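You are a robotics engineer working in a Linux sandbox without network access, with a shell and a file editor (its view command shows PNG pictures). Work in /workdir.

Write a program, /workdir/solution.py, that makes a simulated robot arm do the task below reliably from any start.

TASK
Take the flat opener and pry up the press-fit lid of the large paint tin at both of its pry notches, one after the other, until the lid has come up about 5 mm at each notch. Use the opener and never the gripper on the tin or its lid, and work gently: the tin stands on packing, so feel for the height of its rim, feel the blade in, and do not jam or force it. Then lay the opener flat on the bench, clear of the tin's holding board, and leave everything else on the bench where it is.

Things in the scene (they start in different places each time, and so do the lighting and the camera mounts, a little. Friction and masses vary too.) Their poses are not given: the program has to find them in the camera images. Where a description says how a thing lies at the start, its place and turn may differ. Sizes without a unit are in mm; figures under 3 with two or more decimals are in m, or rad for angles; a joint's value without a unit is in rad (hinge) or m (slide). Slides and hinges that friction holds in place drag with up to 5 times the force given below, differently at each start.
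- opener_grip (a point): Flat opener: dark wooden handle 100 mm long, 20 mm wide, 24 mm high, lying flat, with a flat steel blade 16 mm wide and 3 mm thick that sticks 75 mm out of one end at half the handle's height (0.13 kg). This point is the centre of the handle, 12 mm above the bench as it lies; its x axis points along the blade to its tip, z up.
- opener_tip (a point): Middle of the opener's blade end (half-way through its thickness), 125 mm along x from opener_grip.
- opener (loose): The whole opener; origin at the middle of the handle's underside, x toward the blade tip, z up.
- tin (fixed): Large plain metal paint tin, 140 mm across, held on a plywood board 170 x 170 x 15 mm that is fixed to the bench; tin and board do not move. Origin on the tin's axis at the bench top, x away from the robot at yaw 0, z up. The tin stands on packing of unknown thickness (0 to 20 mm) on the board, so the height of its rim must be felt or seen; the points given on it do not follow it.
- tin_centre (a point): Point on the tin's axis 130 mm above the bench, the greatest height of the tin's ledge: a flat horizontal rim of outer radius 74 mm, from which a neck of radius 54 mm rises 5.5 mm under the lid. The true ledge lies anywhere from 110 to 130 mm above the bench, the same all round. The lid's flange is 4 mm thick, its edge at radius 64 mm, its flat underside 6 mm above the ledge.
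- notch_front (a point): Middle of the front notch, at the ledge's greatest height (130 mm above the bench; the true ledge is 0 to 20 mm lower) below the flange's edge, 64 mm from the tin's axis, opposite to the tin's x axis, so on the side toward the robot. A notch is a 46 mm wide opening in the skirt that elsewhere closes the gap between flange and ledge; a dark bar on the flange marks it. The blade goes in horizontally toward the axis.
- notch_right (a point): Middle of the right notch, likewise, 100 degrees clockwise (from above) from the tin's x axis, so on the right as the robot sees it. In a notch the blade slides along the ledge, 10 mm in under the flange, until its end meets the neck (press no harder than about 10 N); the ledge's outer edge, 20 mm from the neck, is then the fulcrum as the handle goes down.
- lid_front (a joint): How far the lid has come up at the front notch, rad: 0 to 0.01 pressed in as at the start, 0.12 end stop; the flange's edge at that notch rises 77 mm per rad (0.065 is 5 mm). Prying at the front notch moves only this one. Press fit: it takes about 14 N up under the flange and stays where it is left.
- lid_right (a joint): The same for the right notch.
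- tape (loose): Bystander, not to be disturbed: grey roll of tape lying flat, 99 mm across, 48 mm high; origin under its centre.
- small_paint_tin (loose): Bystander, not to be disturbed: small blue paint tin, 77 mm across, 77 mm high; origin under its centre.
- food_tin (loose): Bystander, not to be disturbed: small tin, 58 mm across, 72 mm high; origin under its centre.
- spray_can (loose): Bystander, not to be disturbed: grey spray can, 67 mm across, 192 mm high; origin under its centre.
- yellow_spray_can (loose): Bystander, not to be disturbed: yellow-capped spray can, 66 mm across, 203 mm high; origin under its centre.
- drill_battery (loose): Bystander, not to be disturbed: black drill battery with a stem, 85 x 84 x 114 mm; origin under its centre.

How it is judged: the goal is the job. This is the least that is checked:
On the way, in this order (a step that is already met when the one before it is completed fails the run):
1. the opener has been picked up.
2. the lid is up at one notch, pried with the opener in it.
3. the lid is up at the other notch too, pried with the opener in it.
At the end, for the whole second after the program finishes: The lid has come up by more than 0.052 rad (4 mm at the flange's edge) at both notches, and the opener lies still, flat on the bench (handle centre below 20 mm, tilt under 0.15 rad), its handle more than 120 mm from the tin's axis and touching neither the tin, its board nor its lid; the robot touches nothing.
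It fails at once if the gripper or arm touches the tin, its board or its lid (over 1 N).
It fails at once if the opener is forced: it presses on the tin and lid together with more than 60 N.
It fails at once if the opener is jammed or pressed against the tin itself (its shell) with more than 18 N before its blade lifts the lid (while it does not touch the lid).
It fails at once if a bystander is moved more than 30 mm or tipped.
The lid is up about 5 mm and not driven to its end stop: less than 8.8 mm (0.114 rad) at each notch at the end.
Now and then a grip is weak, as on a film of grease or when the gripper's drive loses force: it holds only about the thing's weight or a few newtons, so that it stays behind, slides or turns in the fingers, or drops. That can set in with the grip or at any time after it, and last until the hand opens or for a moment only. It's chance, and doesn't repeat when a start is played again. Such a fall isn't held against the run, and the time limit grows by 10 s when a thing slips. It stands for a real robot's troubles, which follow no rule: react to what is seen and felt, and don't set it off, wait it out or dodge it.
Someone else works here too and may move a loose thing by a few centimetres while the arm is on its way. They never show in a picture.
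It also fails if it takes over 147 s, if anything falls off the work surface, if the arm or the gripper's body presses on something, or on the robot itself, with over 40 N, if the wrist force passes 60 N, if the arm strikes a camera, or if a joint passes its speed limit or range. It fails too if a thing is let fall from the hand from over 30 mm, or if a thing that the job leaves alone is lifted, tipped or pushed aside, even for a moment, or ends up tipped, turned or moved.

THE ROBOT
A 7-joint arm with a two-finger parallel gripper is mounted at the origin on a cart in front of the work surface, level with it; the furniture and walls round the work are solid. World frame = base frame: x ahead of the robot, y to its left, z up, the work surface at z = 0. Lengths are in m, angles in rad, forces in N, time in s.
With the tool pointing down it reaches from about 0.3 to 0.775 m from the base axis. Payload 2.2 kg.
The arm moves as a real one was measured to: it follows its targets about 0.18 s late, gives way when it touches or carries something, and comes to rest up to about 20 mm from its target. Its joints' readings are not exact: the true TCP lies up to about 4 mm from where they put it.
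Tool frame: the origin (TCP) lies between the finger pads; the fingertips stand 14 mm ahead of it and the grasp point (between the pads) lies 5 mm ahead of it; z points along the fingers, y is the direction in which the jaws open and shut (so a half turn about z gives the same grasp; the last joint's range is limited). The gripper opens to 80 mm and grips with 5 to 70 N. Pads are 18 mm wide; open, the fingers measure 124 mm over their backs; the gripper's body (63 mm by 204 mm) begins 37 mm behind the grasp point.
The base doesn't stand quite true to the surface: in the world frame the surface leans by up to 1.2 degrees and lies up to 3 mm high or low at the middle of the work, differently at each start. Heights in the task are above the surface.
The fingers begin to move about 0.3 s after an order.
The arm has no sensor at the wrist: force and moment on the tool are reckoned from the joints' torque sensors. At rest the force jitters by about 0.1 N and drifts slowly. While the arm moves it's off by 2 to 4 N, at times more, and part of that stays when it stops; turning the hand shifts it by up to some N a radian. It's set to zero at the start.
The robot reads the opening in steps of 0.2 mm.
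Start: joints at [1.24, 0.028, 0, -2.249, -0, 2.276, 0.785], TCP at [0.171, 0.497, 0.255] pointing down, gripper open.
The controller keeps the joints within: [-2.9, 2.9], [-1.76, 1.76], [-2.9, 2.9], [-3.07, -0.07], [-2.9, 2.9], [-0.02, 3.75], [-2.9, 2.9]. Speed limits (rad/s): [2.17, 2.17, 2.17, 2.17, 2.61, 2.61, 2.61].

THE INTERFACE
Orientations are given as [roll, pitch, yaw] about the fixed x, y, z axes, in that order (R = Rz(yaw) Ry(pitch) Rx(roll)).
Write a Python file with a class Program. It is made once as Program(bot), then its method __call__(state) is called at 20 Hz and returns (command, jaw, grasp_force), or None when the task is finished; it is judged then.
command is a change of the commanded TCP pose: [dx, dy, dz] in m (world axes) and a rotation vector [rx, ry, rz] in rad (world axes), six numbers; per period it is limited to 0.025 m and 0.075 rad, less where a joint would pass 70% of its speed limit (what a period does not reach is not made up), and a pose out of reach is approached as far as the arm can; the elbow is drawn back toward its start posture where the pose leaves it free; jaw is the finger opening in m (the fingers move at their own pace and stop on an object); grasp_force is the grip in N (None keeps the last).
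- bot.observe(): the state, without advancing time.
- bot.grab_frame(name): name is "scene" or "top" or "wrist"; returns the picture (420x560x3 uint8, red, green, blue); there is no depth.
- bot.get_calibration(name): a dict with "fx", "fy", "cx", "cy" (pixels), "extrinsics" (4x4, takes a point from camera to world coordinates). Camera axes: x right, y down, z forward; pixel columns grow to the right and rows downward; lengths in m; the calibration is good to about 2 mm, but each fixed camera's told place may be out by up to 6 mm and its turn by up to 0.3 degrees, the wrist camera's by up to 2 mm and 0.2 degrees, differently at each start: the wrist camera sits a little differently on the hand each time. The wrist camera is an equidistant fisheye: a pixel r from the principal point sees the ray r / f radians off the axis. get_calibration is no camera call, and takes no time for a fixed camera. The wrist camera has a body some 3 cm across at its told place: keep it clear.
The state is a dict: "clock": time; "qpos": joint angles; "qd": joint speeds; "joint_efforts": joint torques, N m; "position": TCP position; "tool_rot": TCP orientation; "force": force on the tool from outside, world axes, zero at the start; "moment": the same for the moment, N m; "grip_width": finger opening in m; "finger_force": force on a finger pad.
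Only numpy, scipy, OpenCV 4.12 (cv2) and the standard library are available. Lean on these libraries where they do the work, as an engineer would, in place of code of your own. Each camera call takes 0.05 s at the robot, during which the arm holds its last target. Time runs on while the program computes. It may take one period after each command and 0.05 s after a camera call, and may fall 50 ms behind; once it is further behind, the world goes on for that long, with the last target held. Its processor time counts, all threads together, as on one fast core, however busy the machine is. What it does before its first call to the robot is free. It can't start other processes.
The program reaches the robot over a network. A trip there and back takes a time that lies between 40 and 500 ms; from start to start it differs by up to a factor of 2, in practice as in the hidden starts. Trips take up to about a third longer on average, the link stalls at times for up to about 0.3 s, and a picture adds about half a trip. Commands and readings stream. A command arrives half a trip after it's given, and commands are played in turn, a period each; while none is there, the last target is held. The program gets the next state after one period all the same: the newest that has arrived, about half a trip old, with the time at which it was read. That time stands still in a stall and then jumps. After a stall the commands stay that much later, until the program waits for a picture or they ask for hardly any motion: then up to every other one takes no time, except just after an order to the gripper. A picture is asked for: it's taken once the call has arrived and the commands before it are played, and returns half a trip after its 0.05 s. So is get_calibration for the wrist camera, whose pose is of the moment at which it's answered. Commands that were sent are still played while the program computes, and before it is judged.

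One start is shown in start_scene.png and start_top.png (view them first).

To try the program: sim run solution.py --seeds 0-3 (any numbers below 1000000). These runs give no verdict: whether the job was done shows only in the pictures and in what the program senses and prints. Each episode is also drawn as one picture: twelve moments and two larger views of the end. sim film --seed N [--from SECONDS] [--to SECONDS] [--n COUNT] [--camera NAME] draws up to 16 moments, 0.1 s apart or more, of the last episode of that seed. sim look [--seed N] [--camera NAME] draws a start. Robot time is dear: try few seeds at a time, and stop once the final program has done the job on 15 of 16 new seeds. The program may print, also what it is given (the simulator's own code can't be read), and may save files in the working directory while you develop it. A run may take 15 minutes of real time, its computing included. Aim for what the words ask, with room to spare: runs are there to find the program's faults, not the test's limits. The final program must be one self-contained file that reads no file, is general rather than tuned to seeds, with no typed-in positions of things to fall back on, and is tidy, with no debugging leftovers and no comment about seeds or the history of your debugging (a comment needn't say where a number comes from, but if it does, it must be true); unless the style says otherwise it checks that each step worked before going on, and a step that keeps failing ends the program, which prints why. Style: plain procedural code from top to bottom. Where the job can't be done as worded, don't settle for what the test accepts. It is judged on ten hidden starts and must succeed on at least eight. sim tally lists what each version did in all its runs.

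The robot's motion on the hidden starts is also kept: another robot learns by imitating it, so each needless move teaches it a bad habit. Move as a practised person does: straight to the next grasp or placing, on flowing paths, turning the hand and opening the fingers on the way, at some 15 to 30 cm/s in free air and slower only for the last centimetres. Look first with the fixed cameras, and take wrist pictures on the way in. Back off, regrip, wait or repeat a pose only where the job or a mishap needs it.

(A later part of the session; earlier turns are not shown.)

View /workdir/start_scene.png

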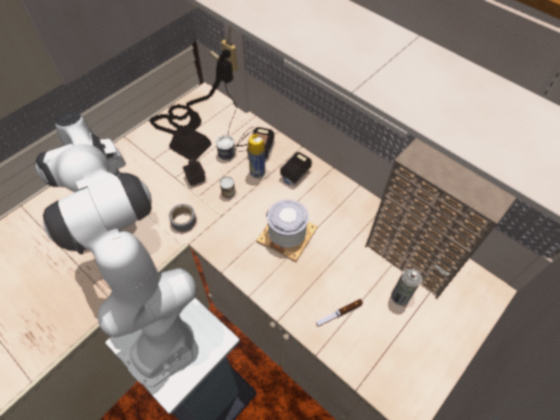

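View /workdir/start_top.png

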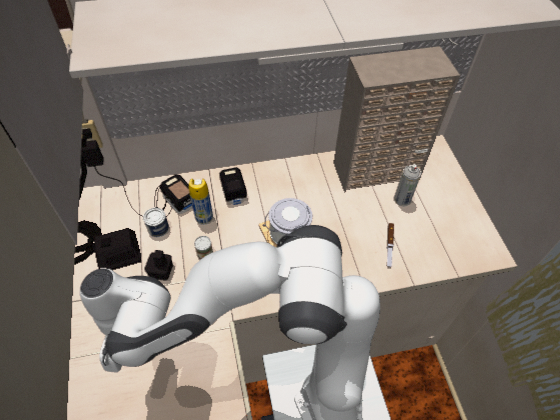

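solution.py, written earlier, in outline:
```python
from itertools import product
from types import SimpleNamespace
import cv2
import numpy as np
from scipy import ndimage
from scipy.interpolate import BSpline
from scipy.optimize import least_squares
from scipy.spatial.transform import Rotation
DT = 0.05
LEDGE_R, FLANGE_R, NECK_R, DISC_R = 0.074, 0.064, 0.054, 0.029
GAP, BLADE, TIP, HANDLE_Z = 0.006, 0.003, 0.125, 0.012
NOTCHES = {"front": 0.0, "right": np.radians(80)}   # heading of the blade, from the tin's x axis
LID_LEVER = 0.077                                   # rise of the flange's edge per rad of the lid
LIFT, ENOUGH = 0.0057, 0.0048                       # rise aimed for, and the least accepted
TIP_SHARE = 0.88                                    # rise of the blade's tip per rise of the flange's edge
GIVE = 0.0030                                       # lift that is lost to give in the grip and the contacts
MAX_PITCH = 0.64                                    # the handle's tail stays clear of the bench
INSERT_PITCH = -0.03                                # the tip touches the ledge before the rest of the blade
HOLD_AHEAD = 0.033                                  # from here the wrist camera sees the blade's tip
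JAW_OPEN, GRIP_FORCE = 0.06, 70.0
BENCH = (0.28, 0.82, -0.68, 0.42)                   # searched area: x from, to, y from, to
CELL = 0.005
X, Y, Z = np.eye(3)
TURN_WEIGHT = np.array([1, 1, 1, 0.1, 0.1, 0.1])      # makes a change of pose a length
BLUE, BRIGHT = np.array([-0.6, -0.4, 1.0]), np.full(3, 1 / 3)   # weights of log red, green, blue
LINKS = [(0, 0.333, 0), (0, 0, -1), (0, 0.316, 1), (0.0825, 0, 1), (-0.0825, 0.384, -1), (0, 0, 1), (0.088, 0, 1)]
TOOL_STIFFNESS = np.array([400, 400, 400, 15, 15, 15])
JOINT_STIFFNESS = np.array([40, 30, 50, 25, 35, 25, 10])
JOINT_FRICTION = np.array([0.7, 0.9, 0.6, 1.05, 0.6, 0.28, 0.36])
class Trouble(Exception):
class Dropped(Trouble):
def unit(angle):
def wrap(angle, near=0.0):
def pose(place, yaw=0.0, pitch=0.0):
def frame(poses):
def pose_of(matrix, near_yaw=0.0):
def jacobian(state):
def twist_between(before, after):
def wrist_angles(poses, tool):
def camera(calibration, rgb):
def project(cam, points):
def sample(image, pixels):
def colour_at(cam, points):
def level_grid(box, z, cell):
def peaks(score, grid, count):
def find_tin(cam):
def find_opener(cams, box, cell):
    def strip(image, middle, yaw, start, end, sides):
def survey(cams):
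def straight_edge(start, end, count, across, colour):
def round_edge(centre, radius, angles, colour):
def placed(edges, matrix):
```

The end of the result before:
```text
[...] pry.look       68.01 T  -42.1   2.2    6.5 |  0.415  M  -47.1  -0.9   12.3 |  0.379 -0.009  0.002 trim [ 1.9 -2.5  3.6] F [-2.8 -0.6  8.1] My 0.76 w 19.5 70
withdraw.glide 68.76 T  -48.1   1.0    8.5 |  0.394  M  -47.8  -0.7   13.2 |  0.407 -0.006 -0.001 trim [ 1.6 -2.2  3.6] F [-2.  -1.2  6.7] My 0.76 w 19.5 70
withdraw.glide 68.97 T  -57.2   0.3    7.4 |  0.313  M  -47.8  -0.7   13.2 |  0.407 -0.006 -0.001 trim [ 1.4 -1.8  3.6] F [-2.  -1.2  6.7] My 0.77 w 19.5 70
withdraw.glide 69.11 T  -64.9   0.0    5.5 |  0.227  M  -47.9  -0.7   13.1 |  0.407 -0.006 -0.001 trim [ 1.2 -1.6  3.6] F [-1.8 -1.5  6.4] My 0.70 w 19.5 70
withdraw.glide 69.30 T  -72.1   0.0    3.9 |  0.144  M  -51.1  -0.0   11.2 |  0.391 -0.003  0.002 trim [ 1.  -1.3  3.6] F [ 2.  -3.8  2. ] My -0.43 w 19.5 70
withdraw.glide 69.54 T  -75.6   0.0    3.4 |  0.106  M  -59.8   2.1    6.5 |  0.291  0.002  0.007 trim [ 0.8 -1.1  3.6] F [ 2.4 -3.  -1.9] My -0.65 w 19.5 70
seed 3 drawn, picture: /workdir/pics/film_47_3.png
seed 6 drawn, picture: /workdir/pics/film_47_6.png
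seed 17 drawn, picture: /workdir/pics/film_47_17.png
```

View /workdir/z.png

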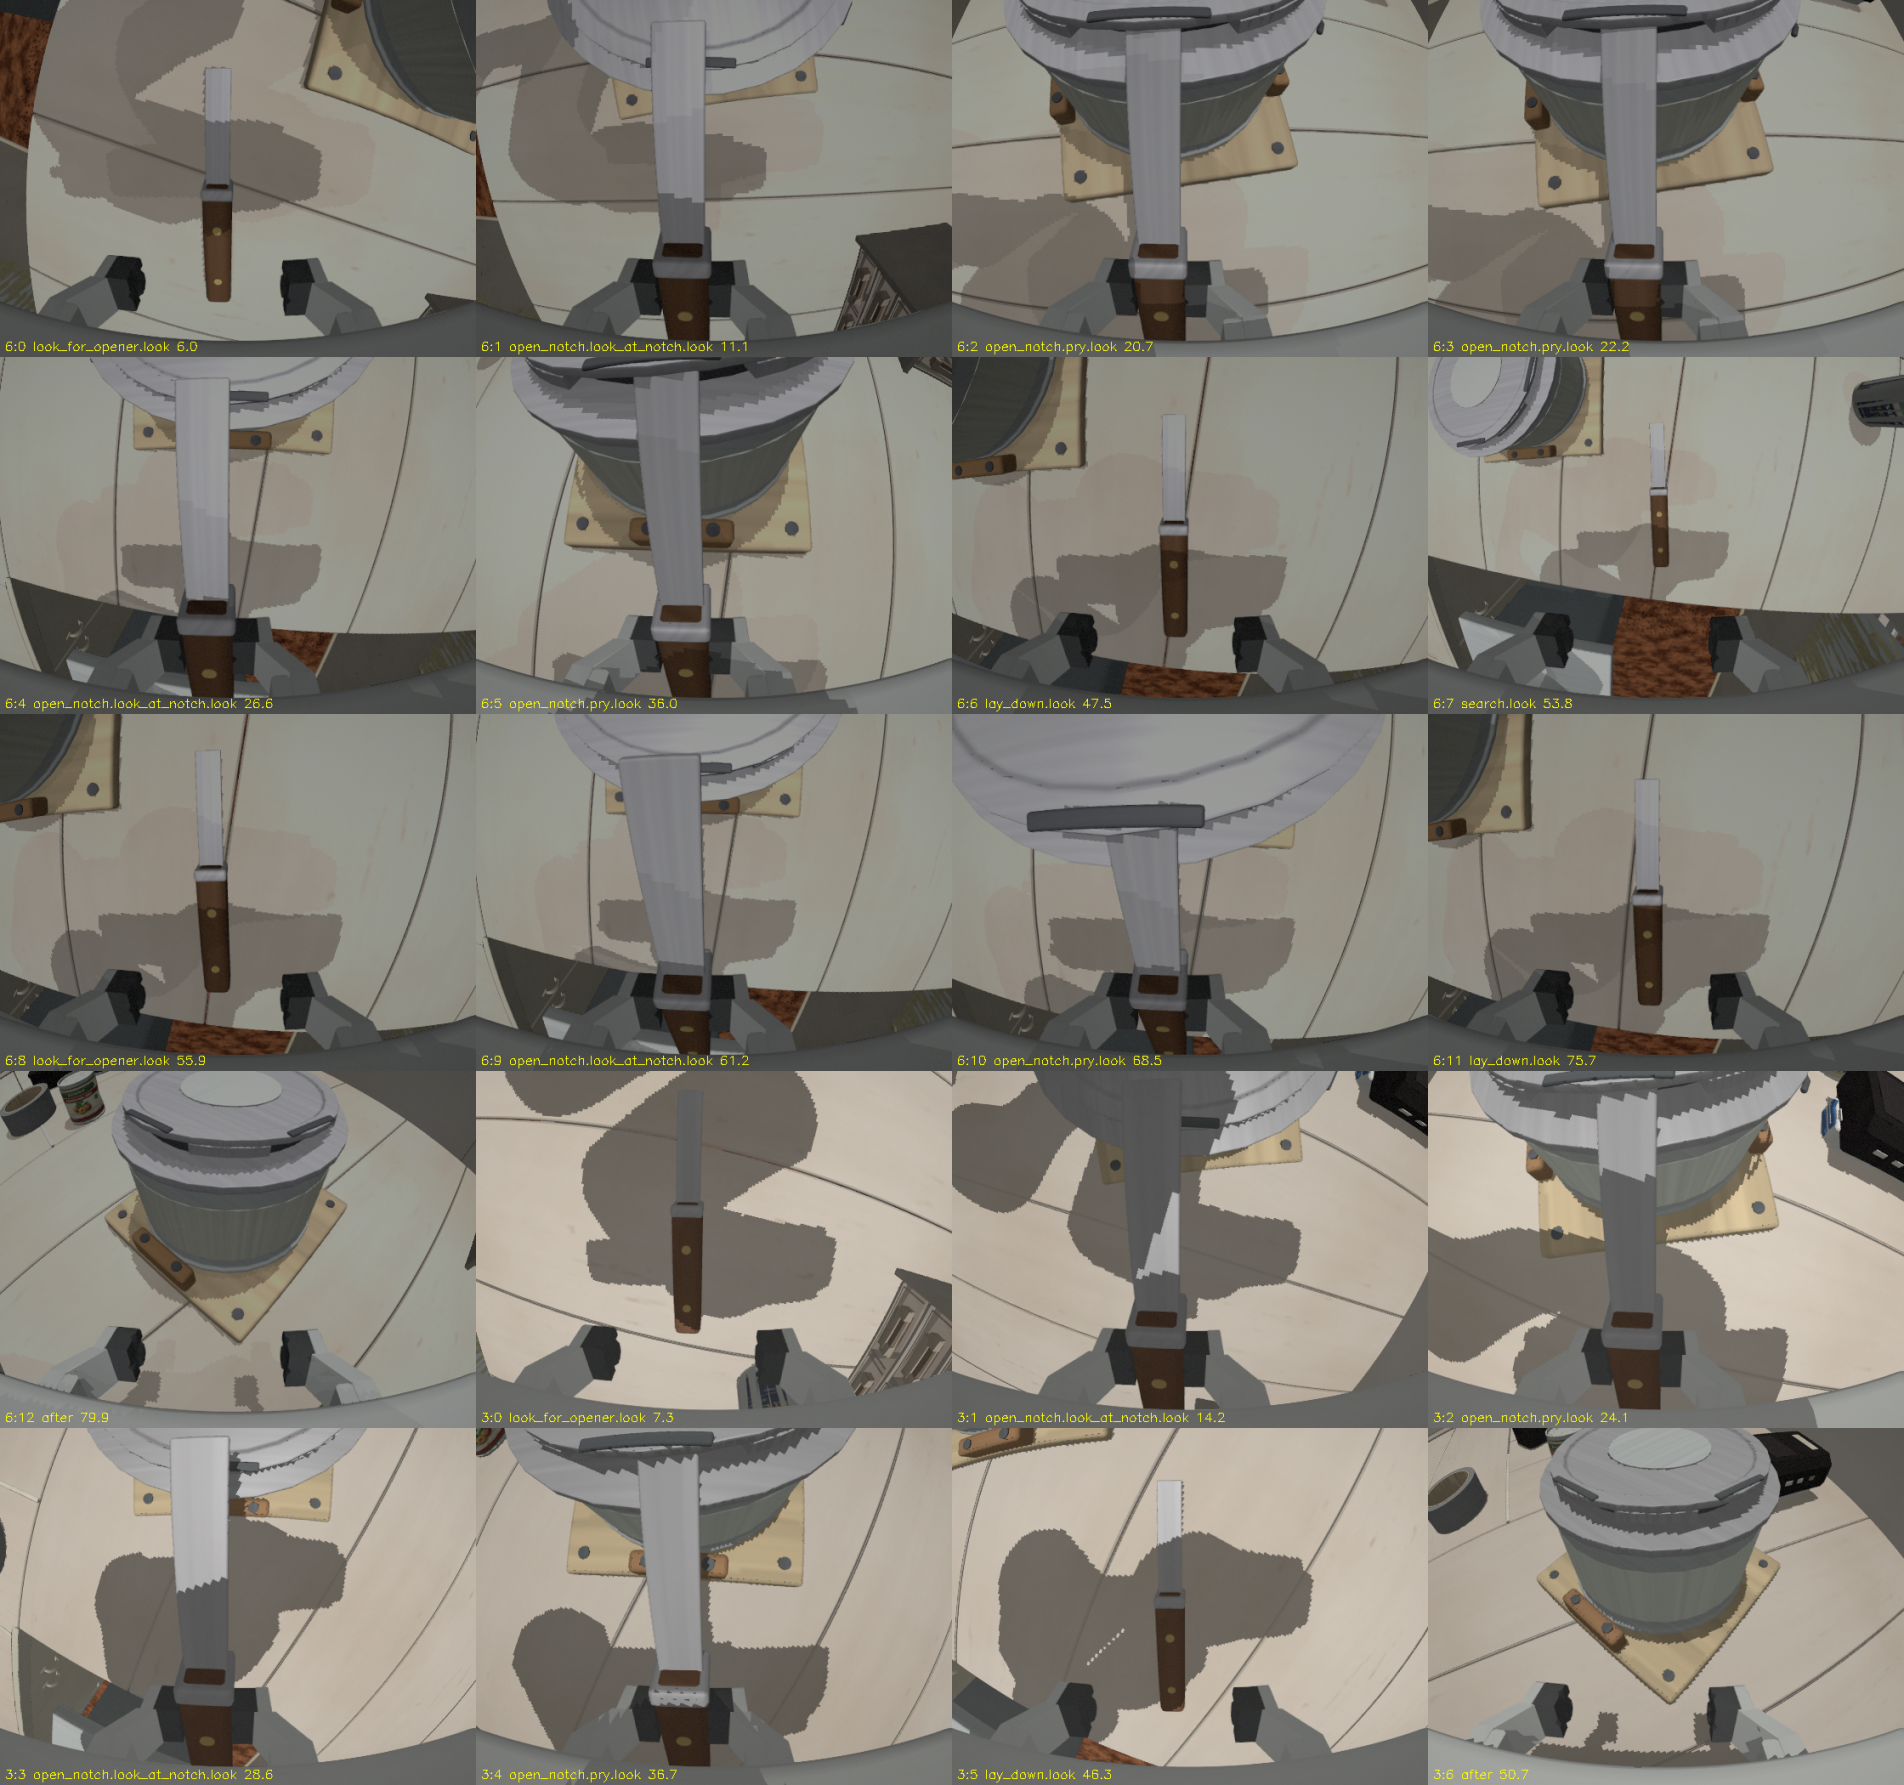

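```bash
cd /workdir && cat > t25.py <<'E'
import pickle
from solution import *
np.set_printoptions(precision=2,suppress=True,linewidth=220)
W=pickle.load(open('d/worlds.pkl','rb'))
for i,w in enumerate(W):
    g,ah=plan_grasp(w)
    if -g[4]>.3: continue
    print(i,'rel %.2f r %.2f lean %.2f'%(wrap(w.opener[3]-np.arctan2(w.opener[1],w.opener[0])),np.hypot(*w.opener[:2]),-g[4]),end=' ')
    for lean in (.05,.2,.3,.38):
        yaw = wrap(w.opener[3], np.arctan2(w.opener[1], w.opener[0]) + np.pi / 4)
        p=pose((frame(w.opener)@[.033,0,.009,1])[:3],yaw,-lean);T=tool_of(grip_at(.033,lean))
        print('| q7 %5.2f b %.2f room %3.0f %3.0f'%(*wrist_angles(p,np.eye(4)),clearances(w,p,np.eye(4))[:-2].min()*1e3,1e3*notch_room(w,plan_heading(w,'right',T),T)),end=' ')
    print()
L,P=pickle.load(open('d/s6.pkl','rb'))
for l in L[:900:12]: print(l['tag'][-18:],'%.1f'%l['clock'],np.array(l['qpos']),np.array(wrist_angles(pose_of(hand_frame(l),l['target'][3]),np.eye(4))))
E
python3 t25.py
python3 - <<'E'
import pickle,cv2,numpy as np
ims=[]
for s in (3,6):
    p=pickle.load(open('/workdir/d/s%d.pkl'%s,'rb'))[1][-1];im=(255*(p['im'][10:170,110:440]/255.)**.7).astype('u1');ims.append(cv2.resize(im,None,fx=5,fy=5,interpolation=cv2.INTER_CUBIC))
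cv2.imwrite('/workdir/z.png',np.vstack(ims)[...,::-1])
E
```

View /workdir/z.png

```text
0 rel -2.81 r 0.65 lean 0.05 | q7 -2.74 b 0.45 room  47 177 | q7 -2.97 b 0.24 room  46 178 | q7 -3.48 b 0.13 room  44 179 | q7 -4.47 b 0.13 room  43 180 
1 rel -1.15 r 0.64 lean 0.20 | q7  1.83 b 0.64 room  23 129 | q7  1.68 b 0.78 room  23 132 | q7  1.62 b 0.88 room  18 134 | q7  1.59 b 0.96 room   3 136 
3 rel 2.35 r 0.63 lean 0.12 | q7 -1.44 b 0.44 room  47  38 | q7 -1.09 b 0.33 room  46  73 | q7 -0.78 b 0.31 room  44  99 | q7 -0.54 b 0.32 room  43 117 
4 rel 2.42 r 0.53 lean 0.05 | q7 -1.46 b 0.24 room  45  91 | q7 -0.69 b 0.16 room  39  95 | q7 -0.12 b 0.20 room  36  98 | q7  0.06 b 0.25 room  32 101 
5 rel 2.94 r 0.65 lean 0.12 | q7 -2.12 b 0.44 room  47 112 | q7 -1.97 b 0.22 room  46 122 | q7 -1.46 b 0.09 room  44 134 | q7 -0.00 b 0.11 room  43 145 
9 rel -1.31 r 0.66 lean 0.05 | q7  1.98 b 0.65 room  27  79 | q7  1.81 b 0.75 room  16 108 | q7  1.74 b 0.84 room   6 131 | q7  1.70 b 0.91 room   1 150 
10 rel 0.50 r 0.59 lean 0.20 | q7  0.35 b 0.60 room  36 194 | q7  0.41 b 0.81 room  26 197 | q7  0.43 b 0.96 room  20 200 | q7  0.44 b 1.08 room  10 196 
11 rel 2.80 r 0.58 lean 0.05 | q7 -1.94 b 0.31 room  47 134 | q7 -1.44 b 0.12 room  46 133 | q7  0.04 b 0.12 room  44 132 | q7  0.44 b 0.20 room  43 132 
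12 rel 2.88 r 0.55 lean 0.05 | q7 -2.03 b 0.26 room  47  70 | q7 -1.04 b 0.06 room  46 101 | q7  0.46 b 0.15 room  44 125 | q7  0.64 b 0.24 room  43 145 
14 rel 2.68 r 0.63 lean 0.12 | q7 -1.82 b 0.41 room  47  33 | q7 -1.50 b 0.23 room  46  38 | q7 -0.92 b 0.15 room  44  41 | q7 -0.26 b 0.17 room  43  45 
15 rel -2.25 r 0.58 lean -0.00 | q7  2.89 b 0.36 room  47 128 | q7  2.45 b 0.29 room  46 136 | q7  2.12 b 0.29 room  44 141 | q7  1.90 b 0.32 room  43 145 
16 rel 1.65 r 0.51 lean -0.00 | q7 -0.65 b 0.31 room  47 -14 | q7 -0.28 b 0.38 room  46  -7 | q7 -0.12 b 0.46 room  44   1 | q7 -0.03 b 0.53 room  43   2 
22 rel -2.57 r 0.64 lean -0.00 | q7 -3.02 b 0.44 room  47  72 | q7 -3.35 b 0.28 room  46  77 | q7 -3.76 b 0.22 room  44  82 | q7 -4.19 b 0.21 room  43  85 
23 rel 2.08 r 0.55 lean 0.05 | q7 -1.11 b 0.32 room  47  69 | q7 -0.64 b 0.30 room  46  95 | q7 -0.37 b 0.33 room  44  95 | q7 -0.20 b 0.38 room  43  95 
26 rel -2.56 r 0.66 lean 0.05 | q7 -3.02 b 0.49 room  47  47 | q7 -3.29 b 0.33 room  46  64 | q7 -3.62 b 0.26 room  44  81 | q7 -3.98 b 0.23 room  43  97 
28 rel -2.76 r 0.64 lean 0.05 | q7 -2.80 b 0.43 room  47  98 | q7 -3.06 b 0.23 room  46 100 | q7 -3.61 b 0.14 room  44 102 | q7 -4.46 b 0.14 room  43 104 
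29 rel -3.05 r 0.72 lean -0.00 | q7 -2.46 b 0.59 room -28 175 | q7 -2.51 b 0.36 room -20 184 | q7 -2.59 b 0.20 room -14 190 | q7 -2.88 b 0.08 room -10 195 
pener.travel.glide 0.0 [ 1.24  0.03  0.   -2.25 -0.    2.28  0.79] [0.79 0.86]
pener.travel.glide 2.2 [ 1.24  0.03 -0.01 -2.25  0.    2.28  0.78] [0.78 0.86]
pener.travel.glide 2.8 [ 1.12 -0.12 -0.13 -2.43 -0.    2.3   0.44] [0.42 0.84]
pener.travel.glide 3.4 [ 0.92 -0.24 -0.3  -2.6  -0.1   2.36  0.  ] [-0.07  0.78]
pener.travel.glide 4.0 [ 0.69 -0.27 -0.47 -2.66 -0.17  2.41 -0.48] [-0.62  0.73]
pener.travel.glide 4.6 [ 0.46 -0.18 -0.65 -2.63 -0.14  2.49 -1.06] [-1.19  0.65]
ok_for_opener.look 5.2 [ 0.19  0.17 -0.62 -2.43  0.19  2.55 -1.68] [-1.56  0.58]
pick_up.glide 6.3 [-0.01  0.29 -0.43 -2.39  0.25  2.63 -1.76] [-1.59  0.5 ]
pick_up.glide 6.9 [-0.09  0.35 -0.35 -2.41  0.25  2.77 -1.76] [-1.53  0.36]
pick_up 7.6 [-0.19  0.5  -0.23 -2.37  0.26  2.88 -1.76] [-1.45  0.26]
pick_up 8.1 [-0.22  0.5  -0.2  -2.37  0.23  2.88 -1.73] [-1.45  0.25]
notch.travel.glide 8.8 [-0.22  0.5  -0.2  -2.37  0.18  2.9  -1.66] [-1.38  0.25]
notch.travel.glide 9.4 [-0.24  0.44 -0.21 -2.37  0.12  2.82 -1.6 ] [-1.4   0.32]
notch.travel.glide 9.9 [-0.2   0.24 -0.22 -2.19  0.06  2.43 -1.29] [-1.24  0.72]
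notch.insert.glide 11.2 [-0.2   0.3  -0.13 -2.14  0.06  2.43 -1.1 ] [-1.06  0.71]
_notch.insert.feel 11.8 [-0.2   0.3  -0.14 -2.14  0.01  2.44 -1.08] [-1.04  0.7 ]
_notch.insert.feel 12.2 [-0.2   0.33 -0.14 -2.15 -0.04  2.49 -1.04] [-0.99  0.66]
_notch.insert.feel 12.9 [-0.23  0.35 -0.12 -2.15 -0.04  2.51 -1.04] [-0.99  0.63]
_notch.insert.feel 13.5 [-0.23  0.36 -0.12 -2.14 -0.04  2.52 -1.04] [-0.99  0.63]
_notch.insert.feel 14.1 [-0.23  0.37 -0.12 -2.14 -0.06  2.52 -1.02] [-0.97  0.63]
_notch.insert.feel 14.6 [-0.23  0.37 -0.11 -2.14 -0.07  2.53 -1.01] [-0.96  0.62]
_notch.insert.feel 15.3 [-0.23  0.36 -0.1  -2.15 -0.07  2.54 -1.  ] [-0.95  0.61]
_notch.insert.feel 15.9 [-0.23  0.36 -0.09 -2.16 -0.08  2.54 -0.99] [-0.95  0.6 ]
open_notch.pry 16.5 [-0.23  0.35 -0.09 -2.16 -0.08  2.54 -0.98] [-0.94  0.6 ]
open_notch.pry 17.1 [-0.25  0.35 -0.08 -2.16 -0.08  2.54 -0.97] [-0.94  0.6 ]
open_notch.pry 17.8 [-0.38  0.39  0.03 -2.12  0.12  2.47 -1.17] [-1.18  0.67]
open_notch.pry 18.4 [-0.49  0.44  0.11 -2.07  0.27  2.4  -1.33] [-1.36  0.75]
open_notch.pry 18.9 [-0.57  0.49  0.17 -2.03  0.39  2.33 -1.44] [-1.47  0.84]
open_notch.pry 19.5 [-0.63  0.53  0.21 -2.    0.46  2.28 -1.51] [-1.53  0.91]
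open_notch.pry 20.9 [-0.66  0.55  0.23 -1.98  0.49  2.25 -1.54] [-1.56  0.94]
pen_notch.pry.look 21.5 [-0.67  0.56  0.24 -1.98  0.5   2.25 -1.55] [-1.57  0.95]
tch.withdraw.glide 22.6 [-0.68  0.57  0.25 -1.98  0.51  2.24 -1.56] [-1.57  0.96]
tch.withdraw.glide 23.2 [-0.64  0.53  0.22 -1.99  0.41  2.28 -1.49] [-1.52  0.9 ]
notch.travel.glide 23.8 [-0.5   0.44  0.11 -2.06  0.18  2.42 -1.29] [-1.33  0.73]
notch.travel.glide 24.4 [-0.43  0.39  0.05 -2.11  0.06  2.47 -1.15] [-1.17  0.68]
notch.travel.glide 25.0 [-0.4   0.17 -0.02 -2.35  0.06  2.51 -0.66] [-0.66  0.63]
notch.travel.glide 25.6 [-0.31 -0.1   0.06 -2.64  0.03  2.54  0.16] [0.17 0.6 ]
notch.insert.glide 26.8 [-0.26 -0.14  0.13 -2.73  0.03  2.58  0.51] [0.53 0.56]
_notch.insert.feel 27.4 [-0.26 -0.14  0.11 -2.73  0.01  2.54  0.51] [0.53 0.6 ]
_notch.insert.feel 28.0 [-0.25 -0.09  0.1  -2.72 -0.02  2.54  0.52] [0.53 0.6 ]
_notch.insert.feel 28.6 [-0.24 -0.06  0.08 -2.72 -0.03  2.57  0.53] [0.54 0.58]
_notch.insert.feel 29.2 [-0.22 -0.06  0.07 -2.71 -0.03  2.57  0.53] [0.53 0.58]
_notch.insert.feel 29.8 [-0.21 -0.06  0.06 -2.71 -0.04  2.57  0.53] [0.54 0.57]
_notch.insert.feel 30.4 [-0.2  -0.01  0.05 -2.66 -0.04  2.57  0.55] [0.55 0.57]
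open_notch.pry 31.0 [-0.19 -0.01  0.05 -2.66 -0.04  2.57  0.55] [0.55 0.57]
open_notch.pry 31.6 [-0.18 -0.02  0.03 -2.73  0.01  2.74  0.51] [0.51 0.4 ]
open_notch.pry 32.2 [-0.15  0.01  0.04 -2.81  0.3   2.99  0.27] [0.23 0.15]
open_notch.pry 32.8 [-0.39  0.12  0.45 -2.73  1.29  3.19 -0.58] [-2.06  0.16]
open_notch.pry 33.4 [-0.24  0.17  0.28 -2.58  2.01  3.18 -1.32] [-2.33  0.25]
open_notch.pry 34.0 [ 0.03  0.17 -0.03 -2.57  2.19  3.09 -1.5 ] [-2.33  0.24]
open_notch.pry 34.6 [ 0.21  0.19 -0.23 -2.57  2.31  3.01 -1.63] [-2.21  0.18]
pen_notch.pry.look 35.2 [ 0.31  0.21 -0.35 -2.57  2.38  2.94 -1.7 ] [-2.08  0.18]
tch.withdraw.glide 36.4 [ 0.38  0.23 -0.43 -2.57  2.41  2.91 -1.73] [-2.06  0.19]
tch.withdraw.glide 37.0 [ 0.39  0.21 -0.41 -2.58  2.25  2.96 -1.56] [-2.15  0.18]
tch.withdraw.glide 37.6 [ 0.35  0.11 -0.3  -2.71  1.42  3.08 -0.71] [-1.96  0.16]
tch.withdraw.glide 38.2 [ 0.3   0.06 -0.29 -2.8   0.98  3.09 -0.3 ] [-1.44  0.08]
tch.withdraw.glide 38.8 [ 0.24  0.03 -0.26 -2.84  0.75  3.09 -0.11] [-0.98  0.06]
tch.withdraw.glide 39.4 [ 0.18  0.02 -0.22 -2.85  0.64  3.09 -0.01] [-0.67  0.05]
tch.withdraw.glide 40.0 [ 0.13  0.01 -0.19 -2.86  0.52  3.08  0.08] [-0.24  0.06]
tch.withdraw.glide 40.6 [ 0.05 -0.01 -0.16 -2.86  0.34  3.04  0.21] [0.13 0.1 ]
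_down.travel.glide 41.2 [-0.06 -0.08 -0.11 -2.85  0.06  2.83  0.43] [0.41 0.31]
_down.travel.glide 41.8 [-0.17 -0.11 -0.14 -2.83 -0.01  2.72  0.38] [0.36 0.42]
lay_down.feel 42.4 [-0.27  0.22 -0.18 -2.49  0.    2.67  0.22] [0.28 0.47]
lay_down.feel 43.0 [-0.3   0.29 -0.14 -2.46  0.01  2.69  0.22] [0.29 0.45]
lay_down.feel 43.6 [-0.34  0.34 -0.11 -2.46  0.01  2.73  0.21] [0.28 0.41]
lay_down.feel 44.2 [-0.36  0.39 -0.09 -2.45  0.01  2.78  0.21] [0.29 0.36]
lay_down.let_go 44.8 [-0.37  0.41 -0.07 -2.44  0.01  2.8   0.21] [0.28 0.34]
lay_down.let_go 45.4 [-0.38  0.42 -0.07 -2.44  0.01  2.81  0.21] [0.28 0.34]
_down.let_go.glide 46.0 [-0.38  0.42 -0.07 -2.44  0.01  2.81  0.21] [0.28 0.34]
lay_down.look 46.6 [-0.38  0.3  -0.07 -2.45 -0.    2.72  0.22] [0.25 0.42]
pick_up.glide 47.9 [-0.4   0.14 -0.05 -2.5   0.01  2.65  0.2 ] [0.21 0.49]
pick_up.glide 48.6 [-0.39  0.2  -0.05 -2.43 -0.08  2.53  0.28] [0.29 0.61]
pick_up 49.2 [-0.33  0.42 -0.07 -2.25 -0.19  2.32  0.42] [0.42 0.82]
pick_up 49.8 [-0.31  0.54 -0.09 -2.18 -0.2   2.34  0.44] [0.46 0.82]
pick_up 50.4 [-0.31  0.54 -0.1  -2.18 -0.2   2.34  0.44] [0.47 0.81]
```

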